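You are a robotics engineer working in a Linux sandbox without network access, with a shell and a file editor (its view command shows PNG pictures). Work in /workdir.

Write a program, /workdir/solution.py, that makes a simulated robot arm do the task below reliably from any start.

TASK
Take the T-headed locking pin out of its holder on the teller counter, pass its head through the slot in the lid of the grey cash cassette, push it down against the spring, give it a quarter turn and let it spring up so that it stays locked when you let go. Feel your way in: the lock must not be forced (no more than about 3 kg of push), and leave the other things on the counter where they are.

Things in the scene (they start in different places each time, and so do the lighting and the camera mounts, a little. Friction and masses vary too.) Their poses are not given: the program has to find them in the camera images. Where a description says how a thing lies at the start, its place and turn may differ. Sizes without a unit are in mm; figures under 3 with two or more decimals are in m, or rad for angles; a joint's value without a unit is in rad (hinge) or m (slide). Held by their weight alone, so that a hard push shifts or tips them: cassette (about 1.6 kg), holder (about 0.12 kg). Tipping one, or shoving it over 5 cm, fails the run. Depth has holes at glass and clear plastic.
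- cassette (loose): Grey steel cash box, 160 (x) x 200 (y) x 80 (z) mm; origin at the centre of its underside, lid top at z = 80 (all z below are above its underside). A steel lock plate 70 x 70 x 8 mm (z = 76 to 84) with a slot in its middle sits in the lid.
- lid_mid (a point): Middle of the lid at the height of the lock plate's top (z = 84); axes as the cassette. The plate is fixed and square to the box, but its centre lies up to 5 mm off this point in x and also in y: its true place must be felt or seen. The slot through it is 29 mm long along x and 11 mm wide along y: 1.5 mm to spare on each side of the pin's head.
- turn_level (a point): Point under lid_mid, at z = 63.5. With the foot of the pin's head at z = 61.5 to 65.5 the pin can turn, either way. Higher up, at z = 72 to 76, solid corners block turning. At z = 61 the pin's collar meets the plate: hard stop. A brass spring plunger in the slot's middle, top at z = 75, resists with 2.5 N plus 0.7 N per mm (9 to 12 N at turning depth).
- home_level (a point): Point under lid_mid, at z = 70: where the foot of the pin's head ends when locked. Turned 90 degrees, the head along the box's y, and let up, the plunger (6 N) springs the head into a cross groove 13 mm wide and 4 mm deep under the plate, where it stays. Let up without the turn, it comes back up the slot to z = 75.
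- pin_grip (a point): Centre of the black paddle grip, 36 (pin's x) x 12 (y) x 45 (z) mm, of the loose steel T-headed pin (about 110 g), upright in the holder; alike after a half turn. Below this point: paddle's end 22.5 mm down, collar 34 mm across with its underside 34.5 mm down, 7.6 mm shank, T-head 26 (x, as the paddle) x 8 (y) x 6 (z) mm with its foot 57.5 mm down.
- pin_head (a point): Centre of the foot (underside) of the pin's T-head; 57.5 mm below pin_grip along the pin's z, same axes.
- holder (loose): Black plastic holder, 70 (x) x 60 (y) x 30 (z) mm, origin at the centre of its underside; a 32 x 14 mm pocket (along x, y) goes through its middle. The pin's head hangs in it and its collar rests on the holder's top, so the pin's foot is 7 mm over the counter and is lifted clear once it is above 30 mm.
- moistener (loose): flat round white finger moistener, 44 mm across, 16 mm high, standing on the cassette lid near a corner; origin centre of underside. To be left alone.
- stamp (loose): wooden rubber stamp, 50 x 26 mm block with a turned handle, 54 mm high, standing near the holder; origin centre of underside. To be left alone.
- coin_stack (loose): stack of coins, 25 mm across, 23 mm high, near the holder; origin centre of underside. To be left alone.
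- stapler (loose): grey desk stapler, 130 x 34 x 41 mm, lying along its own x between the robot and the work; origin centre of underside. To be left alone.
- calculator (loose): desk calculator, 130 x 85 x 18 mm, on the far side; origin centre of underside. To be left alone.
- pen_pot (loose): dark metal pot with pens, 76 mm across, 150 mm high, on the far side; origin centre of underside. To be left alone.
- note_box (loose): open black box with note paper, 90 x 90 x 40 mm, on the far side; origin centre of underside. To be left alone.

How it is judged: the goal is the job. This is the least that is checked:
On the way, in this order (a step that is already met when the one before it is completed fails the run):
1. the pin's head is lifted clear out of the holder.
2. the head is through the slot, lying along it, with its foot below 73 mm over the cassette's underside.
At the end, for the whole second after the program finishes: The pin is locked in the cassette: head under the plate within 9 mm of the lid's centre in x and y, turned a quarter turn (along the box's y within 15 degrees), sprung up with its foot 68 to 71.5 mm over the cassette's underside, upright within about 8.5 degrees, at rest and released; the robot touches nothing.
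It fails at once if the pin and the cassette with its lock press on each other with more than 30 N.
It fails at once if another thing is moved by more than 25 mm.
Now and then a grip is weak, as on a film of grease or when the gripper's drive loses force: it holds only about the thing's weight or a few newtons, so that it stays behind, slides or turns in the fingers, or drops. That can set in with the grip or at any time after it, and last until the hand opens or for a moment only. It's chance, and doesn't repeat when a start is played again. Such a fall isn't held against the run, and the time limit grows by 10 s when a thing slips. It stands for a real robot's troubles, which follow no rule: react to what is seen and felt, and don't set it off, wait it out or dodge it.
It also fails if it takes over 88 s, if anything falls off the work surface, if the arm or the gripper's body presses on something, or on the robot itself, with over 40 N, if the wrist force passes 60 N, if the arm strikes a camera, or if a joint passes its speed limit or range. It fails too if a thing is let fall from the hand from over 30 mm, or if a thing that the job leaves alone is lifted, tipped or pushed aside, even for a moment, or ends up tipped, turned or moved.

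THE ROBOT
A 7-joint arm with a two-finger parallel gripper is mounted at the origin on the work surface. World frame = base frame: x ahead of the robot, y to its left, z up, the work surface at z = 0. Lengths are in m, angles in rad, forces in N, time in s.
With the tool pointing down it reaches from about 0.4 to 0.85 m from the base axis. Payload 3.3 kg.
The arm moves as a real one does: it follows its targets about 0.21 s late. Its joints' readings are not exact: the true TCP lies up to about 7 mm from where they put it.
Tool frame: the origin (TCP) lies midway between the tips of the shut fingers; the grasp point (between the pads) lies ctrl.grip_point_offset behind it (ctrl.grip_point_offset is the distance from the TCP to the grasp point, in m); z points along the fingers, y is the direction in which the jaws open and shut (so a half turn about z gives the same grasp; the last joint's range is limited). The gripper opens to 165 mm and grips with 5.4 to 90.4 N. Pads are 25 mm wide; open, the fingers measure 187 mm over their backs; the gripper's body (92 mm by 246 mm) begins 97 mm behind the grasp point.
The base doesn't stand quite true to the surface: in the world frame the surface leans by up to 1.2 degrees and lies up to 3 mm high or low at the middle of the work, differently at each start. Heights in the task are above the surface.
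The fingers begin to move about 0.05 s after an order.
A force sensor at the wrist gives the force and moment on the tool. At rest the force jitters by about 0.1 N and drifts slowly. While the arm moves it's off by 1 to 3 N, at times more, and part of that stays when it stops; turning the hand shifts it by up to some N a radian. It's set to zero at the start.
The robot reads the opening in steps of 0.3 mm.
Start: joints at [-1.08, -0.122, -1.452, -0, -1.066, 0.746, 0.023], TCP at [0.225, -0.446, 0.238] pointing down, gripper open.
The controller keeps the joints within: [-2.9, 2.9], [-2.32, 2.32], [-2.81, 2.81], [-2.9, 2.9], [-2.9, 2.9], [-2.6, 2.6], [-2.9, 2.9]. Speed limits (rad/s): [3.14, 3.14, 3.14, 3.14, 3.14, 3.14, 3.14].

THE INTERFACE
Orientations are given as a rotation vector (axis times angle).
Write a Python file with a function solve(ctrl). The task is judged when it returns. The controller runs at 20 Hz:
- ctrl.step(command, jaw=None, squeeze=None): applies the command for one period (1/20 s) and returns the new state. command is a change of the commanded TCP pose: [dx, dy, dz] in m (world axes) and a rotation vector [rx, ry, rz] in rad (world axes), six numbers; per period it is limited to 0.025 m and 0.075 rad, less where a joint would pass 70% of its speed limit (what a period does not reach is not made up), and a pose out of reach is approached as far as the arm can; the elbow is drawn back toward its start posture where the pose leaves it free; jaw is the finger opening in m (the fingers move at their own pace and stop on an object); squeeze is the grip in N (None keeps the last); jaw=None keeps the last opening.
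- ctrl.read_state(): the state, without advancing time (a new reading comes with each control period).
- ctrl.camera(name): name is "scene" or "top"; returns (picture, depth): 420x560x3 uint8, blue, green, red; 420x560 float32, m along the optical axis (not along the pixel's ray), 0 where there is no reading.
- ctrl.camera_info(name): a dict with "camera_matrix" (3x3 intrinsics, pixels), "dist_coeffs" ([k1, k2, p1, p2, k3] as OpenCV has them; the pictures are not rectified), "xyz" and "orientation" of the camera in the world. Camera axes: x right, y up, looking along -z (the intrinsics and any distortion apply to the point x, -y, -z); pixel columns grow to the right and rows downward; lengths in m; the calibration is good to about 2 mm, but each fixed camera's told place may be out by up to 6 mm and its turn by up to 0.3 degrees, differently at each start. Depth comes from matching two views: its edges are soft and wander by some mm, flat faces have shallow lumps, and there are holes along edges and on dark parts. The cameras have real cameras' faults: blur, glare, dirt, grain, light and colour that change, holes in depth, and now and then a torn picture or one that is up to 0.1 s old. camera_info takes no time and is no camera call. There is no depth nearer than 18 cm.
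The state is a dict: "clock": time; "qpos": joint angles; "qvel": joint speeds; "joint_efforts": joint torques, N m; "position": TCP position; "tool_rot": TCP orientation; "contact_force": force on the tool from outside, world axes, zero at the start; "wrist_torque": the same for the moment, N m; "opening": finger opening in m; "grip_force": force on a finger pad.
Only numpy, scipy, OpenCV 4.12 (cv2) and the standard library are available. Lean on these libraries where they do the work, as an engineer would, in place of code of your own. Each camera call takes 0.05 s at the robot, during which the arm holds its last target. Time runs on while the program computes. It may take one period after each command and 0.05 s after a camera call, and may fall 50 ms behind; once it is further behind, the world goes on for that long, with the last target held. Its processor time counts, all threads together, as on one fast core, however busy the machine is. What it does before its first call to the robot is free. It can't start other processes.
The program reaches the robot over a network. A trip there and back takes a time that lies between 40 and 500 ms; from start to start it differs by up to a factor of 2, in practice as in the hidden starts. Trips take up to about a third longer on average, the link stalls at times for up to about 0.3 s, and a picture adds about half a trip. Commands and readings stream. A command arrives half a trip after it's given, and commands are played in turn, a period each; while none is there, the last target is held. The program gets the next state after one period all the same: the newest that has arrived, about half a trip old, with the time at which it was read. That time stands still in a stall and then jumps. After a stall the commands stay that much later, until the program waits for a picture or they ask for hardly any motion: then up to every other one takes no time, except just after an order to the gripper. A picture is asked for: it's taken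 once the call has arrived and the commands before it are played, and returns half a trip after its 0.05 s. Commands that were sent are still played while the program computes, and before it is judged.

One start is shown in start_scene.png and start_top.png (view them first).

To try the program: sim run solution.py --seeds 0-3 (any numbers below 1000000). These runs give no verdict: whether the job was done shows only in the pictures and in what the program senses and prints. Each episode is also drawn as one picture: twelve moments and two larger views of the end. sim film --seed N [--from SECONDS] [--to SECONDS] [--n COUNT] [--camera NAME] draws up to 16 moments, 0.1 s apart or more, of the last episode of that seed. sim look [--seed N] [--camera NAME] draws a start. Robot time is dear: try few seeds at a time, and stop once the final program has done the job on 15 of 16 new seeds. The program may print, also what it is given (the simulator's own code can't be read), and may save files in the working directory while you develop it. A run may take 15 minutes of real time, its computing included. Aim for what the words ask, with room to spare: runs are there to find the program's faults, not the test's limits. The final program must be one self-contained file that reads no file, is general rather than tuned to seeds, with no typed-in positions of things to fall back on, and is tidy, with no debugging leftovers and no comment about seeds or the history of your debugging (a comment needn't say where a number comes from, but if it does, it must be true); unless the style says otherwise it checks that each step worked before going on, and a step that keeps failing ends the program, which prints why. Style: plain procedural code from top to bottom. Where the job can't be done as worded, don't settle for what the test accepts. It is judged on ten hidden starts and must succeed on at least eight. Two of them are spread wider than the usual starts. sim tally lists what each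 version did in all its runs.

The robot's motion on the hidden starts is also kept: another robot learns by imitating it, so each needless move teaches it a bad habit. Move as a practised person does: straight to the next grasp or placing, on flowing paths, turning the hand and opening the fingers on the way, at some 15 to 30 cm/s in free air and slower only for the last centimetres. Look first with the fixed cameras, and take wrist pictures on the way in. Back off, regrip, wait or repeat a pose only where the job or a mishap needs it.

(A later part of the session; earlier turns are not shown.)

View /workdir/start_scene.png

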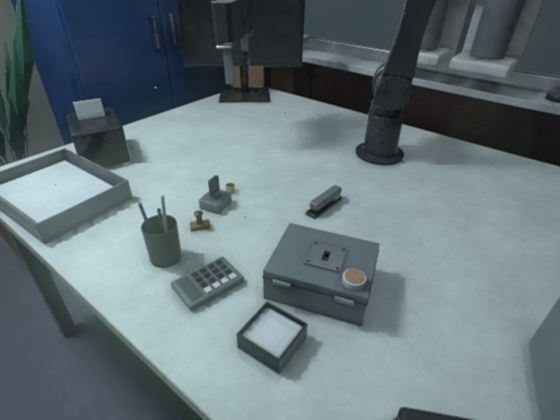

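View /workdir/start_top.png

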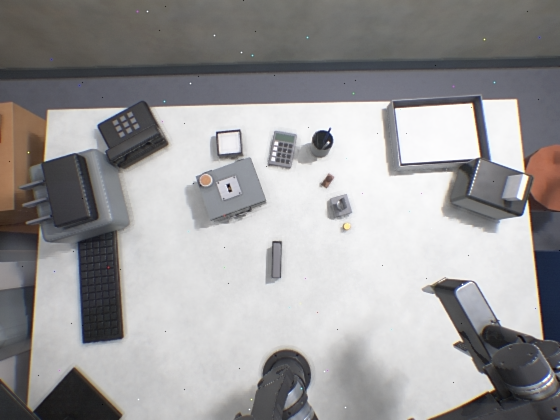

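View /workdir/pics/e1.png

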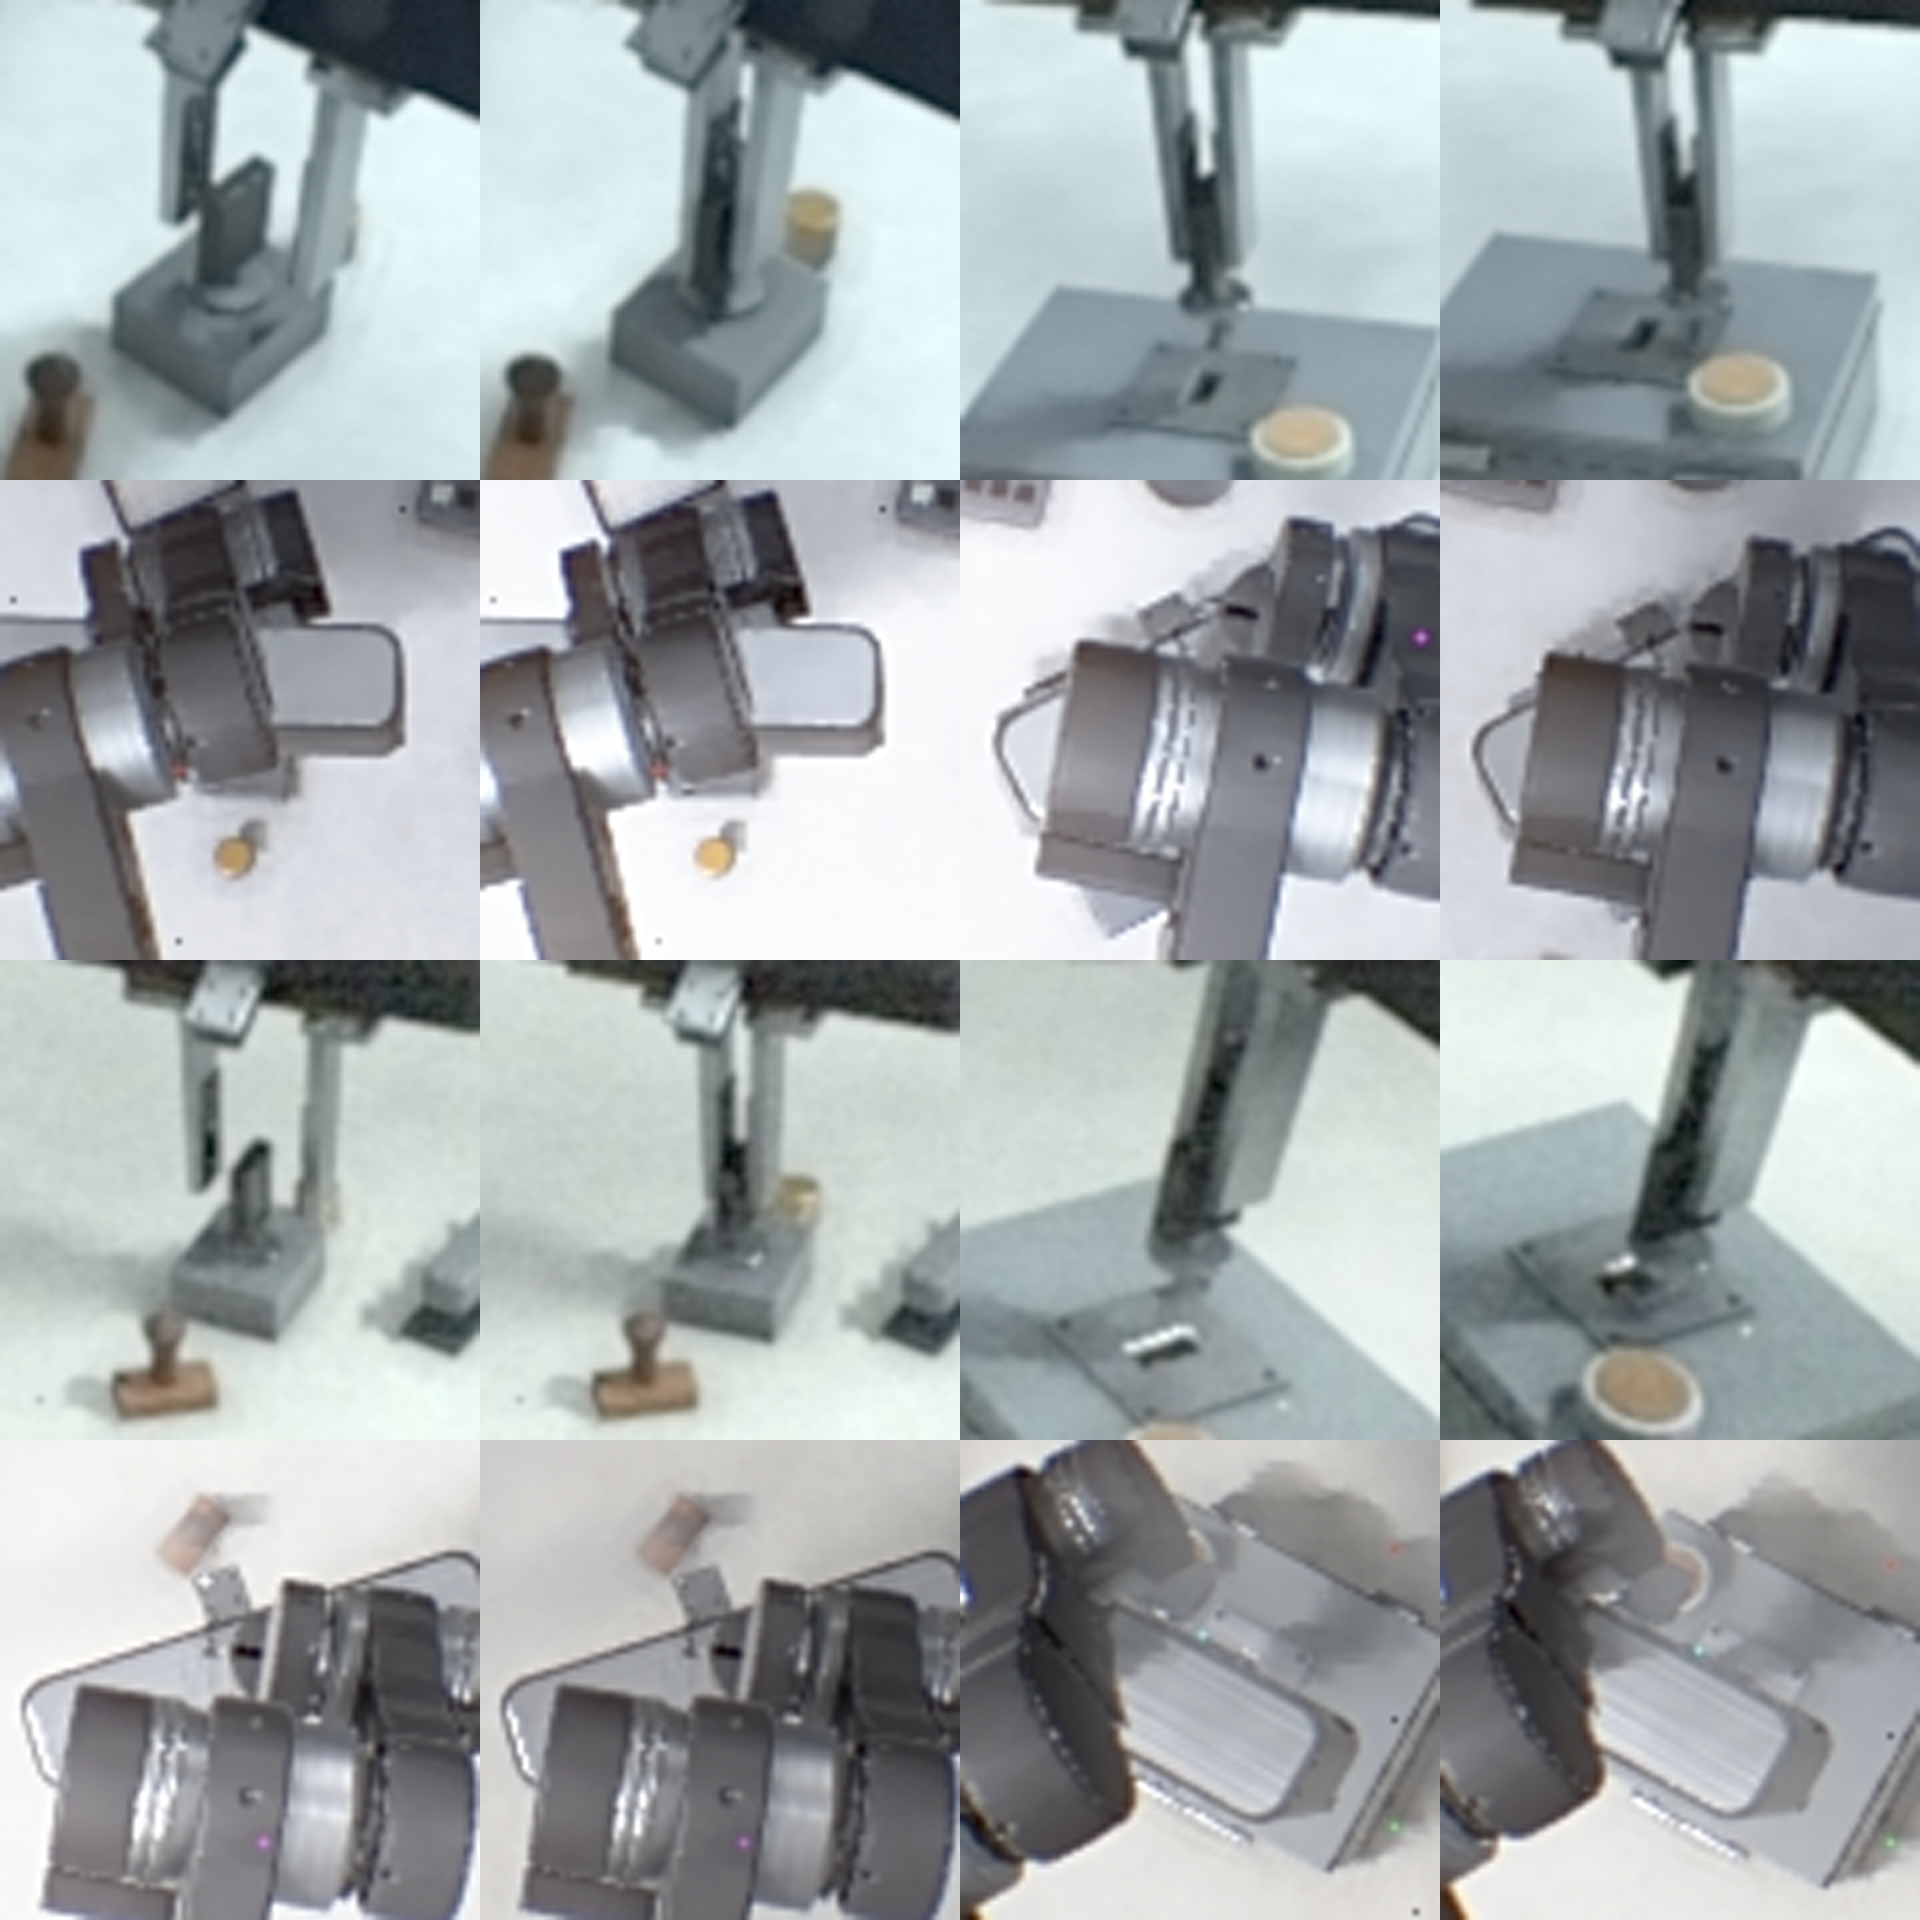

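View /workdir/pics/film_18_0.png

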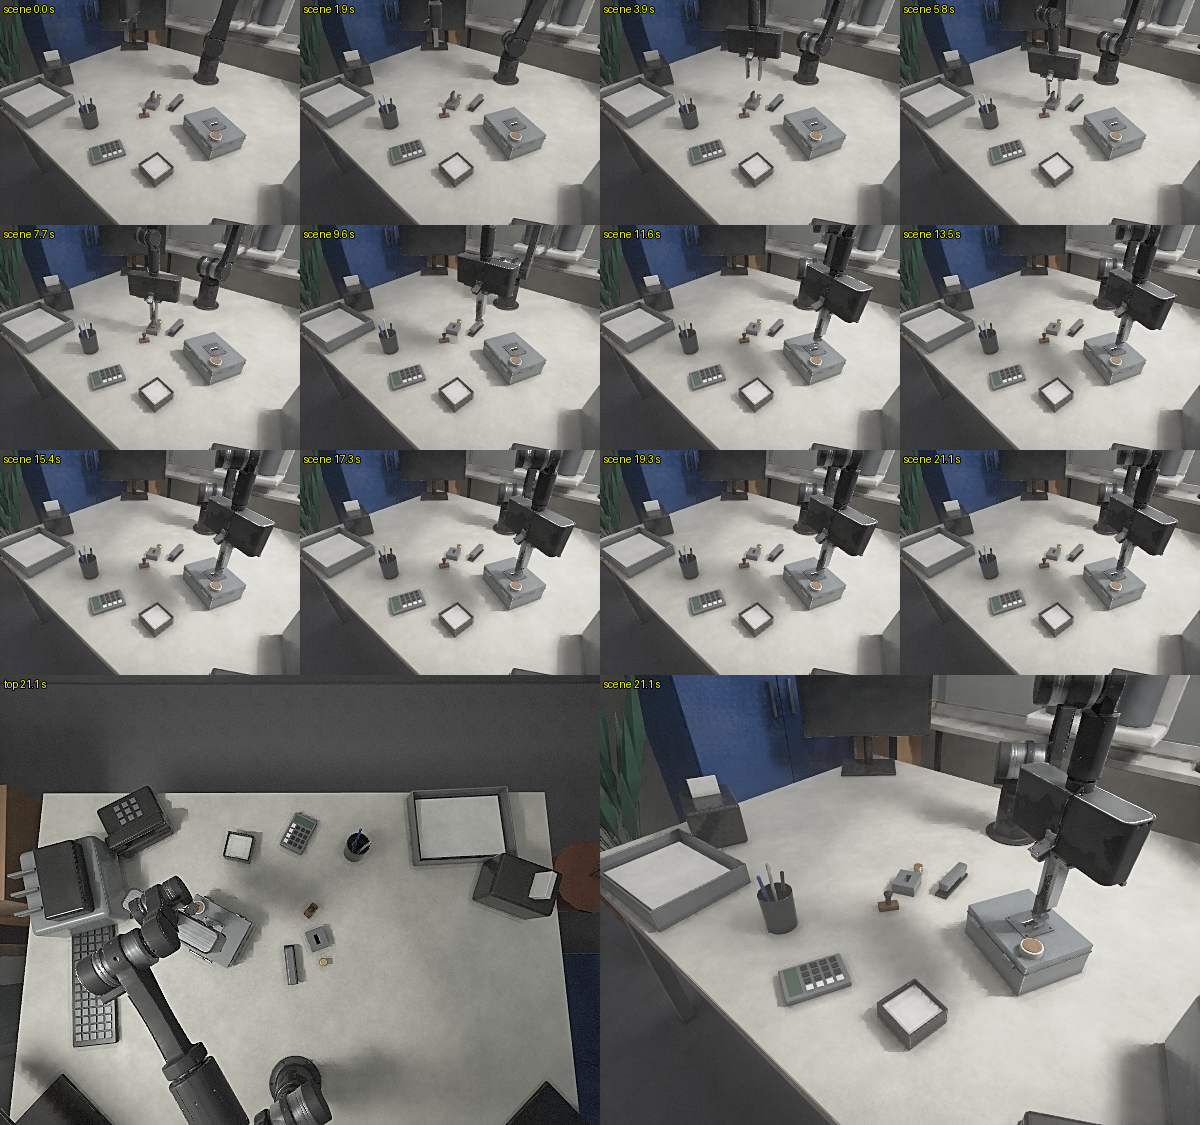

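```bash
cd /workdir; cat per.py > exp2.py; cat >> exp2.py <<'E'
import pickle
DT=.05; MM=1e-3
DOWN=Rot.from_rotvec([0,np.pi,0])
def solve(ctrl):
    rec=dict(log=[],shots=[])
    try: run(ctrl,rec)
    finally: pickle.dump(rec,open('data/e2_%d.pkl'%int(rec['pt'][1]*1000),'wb'))
def run(ctrl,rec):
    V={}
    for n in ('top','scene'):
        cam=make_camera(ctrl.camera_info(n)); fr=[ctrl.camera(n) for _ in range(2)]; pic,P=merge(cam,fr); pl=fit_counter(P)
        V[n]=dict(cam=cam,picture=pic,P=P,plane=pl,axes=counter_axes(pl))
    box,pin,_,_=coarse(V['top']['P'],V['top']['plane'])
    G=[(x,y,0) for x in(-8,0,8) for y in (-8,0,8)]
    pt=fit_faces(V['top'],PLATE,box,3,G)[0]; ps=fit_faces(V['scene'],PLATE,pt,4,G)[0]
    hs=fit_faces(V['scene'],HOLDER,pin,5,G)[0]; ht=fit_faces(V['top'],HOLDER,np.r_[pin[:2],hs[2]],2)[0]
    rec.update(V=V,pt=pt,ps=ps,hs=hs,ht=ht)
    plane=(V['top']['plane']+V['scene']['plane'])/2; W=dict(plane=plane,axes=counter_axes(plane))
    s=ctrl.read_state()
    C=dict(p=s['position'].copy(),R=Rot.from_rotvec(s['tool_rot']),s=s)
    def step(p,R,**k):
        s=ctrl.step(np.r_[p-C['p'],(R*C['R'].inv()).as_rotvec()],**k); C['p']=p.copy(); C['R']=R; C['fresh']=s['clock']>C['s']['clock']; C['s']=s; return s
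    def follow(pts,speeds,R,turn=(0,1),**k):
        pts=np.vstack([C['p']]+pts); T=np.r_[0,np.cumsum(np.linalg.norm(np.diff(pts,axis=0),axis=1)/speeds)]
        t=np.arange(-10,T[-1]/DT+11)*DT; w=np.hanning(13)[1:-1]; w/=w.sum()
        rows=[np.interp(t,T,c) for c in pts.T]+[np.interp(t,T[list(turn)],[0,1])]
        R0=C['R']; rv=(R*R0.inv()).as_rotvec()
        for r in np.array([np.convolve(c,w,'valid') for c in rows]).T[1:]: step(r[:3],Rot.from_rotvec(rv*r[3])*R0,**k)
    def wait(T,**k):
        for _ in range(int(T*20)): step(C['p'],C['R'],**k)
    def shot(tag): rec['shots'].append((tag,{n:ctrl.camera(n) for n in('scene',)},ctrl.read_state()))
    oh,Rh=place(W,np.r_[(hs[:2]+ht[:2])/2,hs[2]]); Rg=Rot.from_matrix(Rh)*DOWN; n=Rh[:,2]
    g=oh+n*.055; reach=48.
    follow([g+n*.09,g+n*.03,g],[.3,.15,.08],Rg,jaw=.05); wait(.25)
    wait(.55,jaw=0,squeeze=70)
    oc,Rc=place(W,np.r_[(pt[:2]+ps[:2])/2,pt[2]])
    def pose(c,tilt,yaw):
        R=Rot.from_matrix(Rc)*Rot.from_euler('ZY',[yaw,tilt]); return oc+Rc@c*MM+R.apply(UP)*reach*MM,R*DOWN
    TILT=np.radians(10)
    c=np.array([-8,-10,84+2.3+9.]); p,R=pose(c,TILT,0)
    follow([g+n*.045,g+n*.115,p+n*.028,p],[.12,.22,.28,.07],R,(1,3)); wait(.3); shot('hover')
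    def foot(s): return Rc.T@(s['position']+Rot.from_rotvec(s['tool_rot']).apply(UP)*reach*MM-oc)/MM
    F=[]
    for _ in range(4): wait(.05); F.append(C['s']['contact_force'])
    f0=np.mean(F,0); A=dict(tilt=TILT,yaw=0)
    def feel(v,tag):
        if C['fresh']: c[:]+=np.array(v)*DT
        s=step(*pose(c,A['tilt'],A['yaw'])); f=Rc.T@(s['contact_force']-f0); m=foot(s)
        rel=(Rot.from_matrix(Rc).inv()*Rot.from_rotvec(s['tool_rot'])*DOWN.inv()).as_euler('ZYX',degrees=True)
        rec['log'].append((tag,c.copy(),m,f,rel,s)); return m,f
    m,f=feel([0,0,0],'')
    while f[2]<1.5:
        m,f=feel([0,0,-6],'touch')
        if c[2]<70: print('no touch'); return
    c[2]+=1.0; zs=[]
    press=lambda f,t=4: np.clip(.4*(f[2]-t),-3,3)
    while -f[1]<1.5+.35*f[2]:
        m,f=feel([0,9,press(f)],'y'); zs.append(m[2])
        if c[1]>22: print('no slot'); return
    top=np.median(zs[:10])-13*np.sin(TILT)
    while -f[0]<1.5+.35*f[2] :
        m,f=feel([9,np.clip(2*(1.5+f[1]),-8,4),press(f)-1.6],'x')
        if c[0]>22: print('no end'); return
    print('top',top,'corner',m)
    wall=m.copy(); goal=np.array([wall[0]-1,wall[1]-1.5]); c0=c.copy()
    for i in range(16):
        u=(i+1)/16; A['tilt']=TILT*(1-u*u*(3-2*u)); c[:2]=c0[:2]+(goal-c0[:2])*min(1,2*u)
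        m,f=feel([0,0,-4],'right')
    z=top-20.5
    while m[2]>z+.7 and f[2]<13:
        m,f=feel([*(1.*(goal-m[:2])),-np.clip(1.6*(m[2]-z),1.5,12)],'push')
    sgn=1 if C['s']['qpos'][6]>0 else -1
    N=36
    for i in range(N+10):
        u=min(1,(i+1)/N); A['yaw']=sgn*np.pi/2*u*u*(3-2*u)
        m,f=feel([goal[0]-m[0],np.clip(2*(2.5+f[1]),-8,6),z-m[2]],'turn')
    print('after turn',m-np.r_[wall[:2],top-84],C['s']['qpos'])
    e=(m[1]-wall[1]-.2); goal=goal+np.array([-sgn*e,e])
    for i in range(20): m,f=feel([*(1.5*(goal-m[:2])),z-m[2]],'centre')
    while f[2]>1 and m[2]<top-5: m,f=feel([0,0,6],'up')
    for i in range(6): m,f=feel([0,0,0],'rest')
    print('end',m[2]-top+84,f)
    wait(.4,jaw=.04); follow([C['p']+n*.08],[.15],C['R']); shot('end')
E
cat > v6.py <<'E'
import pickle,sys,numpy as np
np.set_printoptions(suppress=True,linewidth=200,precision=1,floatmode='fixed')
r=pickle.load(open(sys.argv[1],'rb'))
for tag,c,m,f,rel,s in r['log'][::int(sys.argv[2])]: print(tag,'%.2f'%s['clock'],c,m,f,rel,'%.2f'%s['wrist_torque'][2],'%.1f'%(s['opening']*1000))
E
sim run exp2.py --seeds 0-3; ls data/e2*; python3 v6.py data/e2_269.pkl 2
```

```text
seed 0: ran (14.51 s, 0.23 s of it while the program computed)
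  peaks (forces smoothed over 0.04 s; joint_speed as a share of its limit): {'wrist_N': 9.31, 'joint_speed': 0.32}
  printed:
    no slot
seed 1: ran (24.76 s, 0.19 s of it while the program computed)
  peaks (forces smoothed over 0.04 s; joint_speed as a share of its limit): {'wrist_N': 33.38, 'joint_speed': 0.41}
  printed:
    top 81.40333478268329 corner [-2.20777979 -2.32046658 82.68655247]
    after turn [ 8.13988807e-01 -2.95496681e-02  6.51688798e+01] [-0.20870775  0.10264653 -1.4921987  -0.00216951 -0.92246038  0.62722657
      0.90171421]
    end 67.59984371742586 [-1.44082915 -4.07867324  0.04532417]
seed 2: stopped at 15.63 s: the force at the wrist passed 60 N (15.63 s, 0.21 s of it while the program computed)
  peaks (forces smoothed over 0.04 s; joint_speed as a share of its limit): {'wrist_N': 60.23, 'joint_speed': 0.4}
  printed:
    top 86.2862426039576 corner [ 4.2319145   5.43655474 88.38511763]
seed 3: stopped at 17.38 s: the force at the wrist passed 60 N (17.38 s, 0.17 s of it while the program computed)
  peaks (forces smoothed over 0.04 s; joint_speed as a share of its limit): {'wrist_N': 60.06, 'joint_speed': 0.41}
  printed:
    top 84.95676574813676 corner [ 0.35233429  3.17674996 87.10500552]
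seed 0 drawn, picture: /workdir/pics/film_22_0.png
seed 1 drawn, picture: /workdir/pics/film_22_1.png
seed 2 drawn, picture: /workdir/pics/film_22_2.png
seed 3 drawn, picture: /workdir/pics/film_22_3.png
4 run
data/e2_-126.pkl
data/e2_-290.pkl
data/e2_269.pkl
data/e2_275.pkl
 7.81 [ -8.0 -10.0  95.3] [ -8.2 -10.8  96.5] [ 0.1 -0.0 -0.1] [-0.2  9.9 -0.0] -0.01 11.7
touch 7.91 [ -8.0 -10.0  94.7] [ -8.2 -10.8  96.5] [ 0.0 -0.1  0.0] [-0.2  9.9 -0.0] -0.02 11.7
touch 8.01 [ -8.0 -10.0  94.1] [ -8.2 -10.8  96.4] [ 0.0 -0.1  0.1] [-0.2  9.9 -0.0] -0.02 11.7
touch 8.11 [ -8.0 -10.0  93.5] [ -8.3 -10.8  96.1] [ 0.1 -0.0  0.1] [-0.2  9.9 -0.0] -0.01 11.7
touch 8.21 [ -8.0 -10.0  92.9] [ -8.3 -10.8  95.6] [-0.2  0.0  0.3] [-0.2  9.9 -0.0] 0.00 11.7
touch 8.31 [ -8.0 -10.0  92.3] [ -8.3 -10.8  95.0] [-0.1 -0.2  0.2] [-0.2  9.9 -0.0] -0.01 11.7
touch 8.41 [ -8.0 -10.0  91.7] [ -8.3 -10.8  94.4] [-0.1 -0.2  0.2] [-0.2  9.9 -0.0] -0.01 11.7
touch 8.51 [ -8.0 -10.0  91.1] [ -8.3 -10.8  93.9] [-0.2  0.1  0.1] [-0.2  9.9 -0.0] -0.02 11.7
touch 8.61 [ -8.0 -10.0  90.5] [ -8.3 -10.8  93.3] [-0.0 -0.3 -0.0] [-0.2  9.9 -0.0] -0.03 11.7
touch 8.71 [ -8.0 -10.0  89.9] [ -8.3 -10.8  92.7] [ 0.0 -0.3  0.3] [-0.2  9.9 -0.0] -0.01 11.7
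touch 8.81 [ -8.0 -10.0  89.3] [ -8.3 -10.8  92.1] [-0.0 -0.1  0.1] [-0.2  9.9 -0.0] -0.02 11.7
touch 8.91 [ -8.0 -10.0  88.7] [ -8.3 -10.7  91.5] [-0.1 -0.3  0.2] [-0.2  9.9 -0.0] -0.01 11.7
touch 9.01 [ -8.0 -10.0  88.1] [ -8.3 -10.7  90.9] [-0.1 -0.1  0.3] [-0.2  9.9 -0.0] -0.02 11.7
touch 9.11 [ -8.0 -10.0  87.5] [ -8.4 -10.7  90.3] [-0.3 -0.4  0.1] [-0.2  9.9 -0.0] 0.00 11.7
touch 9.21 [ -8.0 -10.0  86.9] [ -8.4 -10.7  89.7] [-0.2 -0.5  0.0] [-0.2  9.9 -0.0] -0.01 11.7
touch 9.31 [ -8.0 -10.0  86.3] [ -8.4 -10.7  89.1] [-0.0 -0.4  0.2] [-0.2  9.9 -0.0] -0.01 11.7
touch 9.41 [ -8.0 -10.0  85.7] [ -8.4 -10.7  88.5] [-0.2 -0.2  1.1] [-0.2  9.9 -0.0] -0.02 11.7
y 9.45 [-8.0 -9.6 86.4] [ -8.4 -10.7  88.4] [-0.2 -0.3  2.1] [-0.2  9.9 -0.0] -0.01 11.7
y 9.61 [-8.0 -9.1 86.4] [ -8.4 -10.7  88.2] [-0.2 -0.8  6.6] [-0.2  9.9 -0.0] 0.01 11.7
y 9.71 [-8.0 -8.2 86.5] [ -8.4 -10.6  88.2] [-0.1 -1.0  6.4] [-0.2  9.9 -0.0] 0.03 11.7
y 9.81 [-8.0 -7.3 86.6] [ -8.4 -10.6  88.1] [ 0.1 -1.1  8.3] [-0.1  9.9 -0.0] 0.02 11.7
y 9.91 [-8.0 -6.4 86.8] [ -8.5 -10.7  88.0] [ 0.3 -1.0 10.8] [-0.2  9.9 -0.1] 0.03 11.7
y 10.01 [-8.0 -5.5 87.1] [ -8.4 -10.7  88.0] [-0.1 -0.7 10.2] [-0.2 10.0 -0.1] 0.02 11.7
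y 10.11 [-8.0 -4.6 87.3] [ -8.4 -10.6  88.0] [-0.1 -1.3 10.1] [-0.3 10.0 -0.2] 0.03 11.7
y 10.21 [-8.0 -3.7 87.5] [ -8.4 -10.5  88.0] [-0.6 -1.5  9.6] [-0.4 10.0 -0.2] 0.04 11.7
y 10.31 [-8.0 -2.8 87.8] [ -8.4 -10.5  88.1] [-0.5 -2.1  9.3] [-0.4 10.0 -0.3] 0.07 11.7
y 10.41 [-8.0 -1.9 88.0] [-8.2 -9.7 88.1] [-0.8 -1.6  8.5] [-0.4 10.0 -0.4] 0.06 11.7
y 10.51 [-8.0 -1.0 88.1] [-8.0 -8.8 88.1] [-0.4 -1.5  7.8] [-0.4 10.0 -0.4] 0.05 11.7
y 10.61 [-8.0 -0.1 88.3] [-7.9 -8.1 88.1] [-0.3 -1.6  7.1] [-0.4 10.0 -0.4] 0.05 11.7
y 10.71 [-8.0  0.8 88.4] [-7.7 -7.3 88.2] [-0.3 -1.5  6.7] [-0.4 10.0 -0.4] 0.02 11.7
y 10.81 [-8.0  1.7 88.5] [-7.6 -6.3 88.2] [-0.3 -1.4  6.0] [-0.4 10.0 -0.4] 0.04 11.7
y 10.91 [-8.0  2.6 88.6] [-7.3 -4.9 88.2] [ 0.0 -1.1  4.1] [-0.4  9.9 -0.4] 0.02 11.7
y 11.01 [-8.0  3.5 88.6] [-6.4 -1.3 88.2] [0.6 0.1 1.4] [-0.3  9.7 -0.1] -0.02 11.7
y 11.11 [-8.0  4.4 88.4] [-7.6  0.7 88.1] [ 0.2 -0.5 -0.3] [-0.2  9.8 -0.0] -0.03 11.7
y 11.21 [-8.0  5.3 88.3] [-10.1   3.0  88.6] [-0.8  0.1 -0.4] [ 0.0 10.0  0.0] -0.01 11.7
y 11.31 [-8.0  6.2 88.1] [-10.0   3.9  89.0] [-0.2 -0.5 -0.1] [ 0.1 10.0  0.1] -0.02 11.7
y 11.41 [-8.0  7.1 87.9] [-8.9  4.1 89.1] [ 0.1 -0.5 -0.3] [-0.0  9.9 -0.0] -0.01 11.7
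y 11.51 [-8.0  8.0 87.8] [-8.3  4.5 89.2] [-0.2 -0.2 -0.4] [-0.1  9.8 -0.0] 0.00 11.7
y 11.61 [-8.0  8.9 87.6] [-8.1  5.2 89.1] [-0.3 -0.4 -0.0] [-0.1  9.8 -0.0] -0.01 11.7
y 11.71 [-8.0  9.8 87.4] [-7.9  6.0 89.0] [-0.2 -0.3  0.1] [-0.2  9.8 -0.0] -0.02 11.7
y 11.81 [-8.0 10.7 87.3] [-7.8  6.8 88.9] [-0.2 -0.3  0.0] [-0.2  9.8 -0.1] -0.01 11.7
y 11.91 [-8.0 11.6 87.1] [-7.9  7.8 88.8] [ 0.1 -0.2  0.2] [-0.2  9.8 -0.0] -0.02 11.7
y 12.01 [-8.0 12.5 87.0] [-8.0  8.8 88.6] [ 0.1 -0.4 -0.3] [-0.2  9.8 -0.0] -0.01 11.7
y 12.11 [-8.0 13.4 86.8] [-8.1  9.7 88.5] [ 0.1 -0.3  0.4] [-0.2  9.9 -0.0] -0.01 11.7
y 12.21 [-8.0 14.3 86.7] [-8.2 10.7 88.5] [-0.1 -0.5  1.0] [-0.2  9.9 -0.0] 0.01 11.7
y 12.31 [-8.0 15.2 86.6] [-8.2 11.6 88.4] [-0.2 -0.5  1.6] [-0.2  9.9 -0.0] -0.01 11.7
y 12.41 [-8.0 16.1 86.5] [-8.2 12.5 88.4] [-0.5 -0.5  2.2] [-0.2  9.9 -0.0] -0.00 11.7
y 12.51 [-8.0 17.0 86.4] [-8.2 13.4 88.3] [-0.3 -0.4  2.9] [-0.2  9.9 -0.0] 0.02 11.7
y 12.61 [-8.0 17.9 86.4] [-8.2 14.3 88.3] [-0.3 -0.7  3.9] [-0.2  9.9 -0.0] 0.00 11.7
y 12.71 [-8.0 18.8 86.4] [-8.2 15.2 88.2] [-0.1 -1.1  4.8] [-0.2  9.9 -0.0] 0.03 11.7
y 12.81 [-8.0 19.7 86.4] [-8.2 16.1 88.2] [-0.1 -0.7  5.4] [-0.2  9.9 -0.0] 0.03 11.7
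y 12.91 [-8.0 20.6 86.5] [-8.3 16.7 88.2] [ 0.2 -1.2  5.7] [-0.2  9.9 -0.1] 0.02 11.7
y 13.01 [-8.0 21.5 86.5] [-8.4 17.0 88.2] [ 0.5 -1.2  6.2] [-0.2  9.9 -0.1] 0.04 11.7
y 13.11 [-8.0 22.4 86.6] [-8.3 17.3 88.1] [-0.3 -1.2  6.7] [-0.3 10.0 -0.2] 0.04 11.7
```

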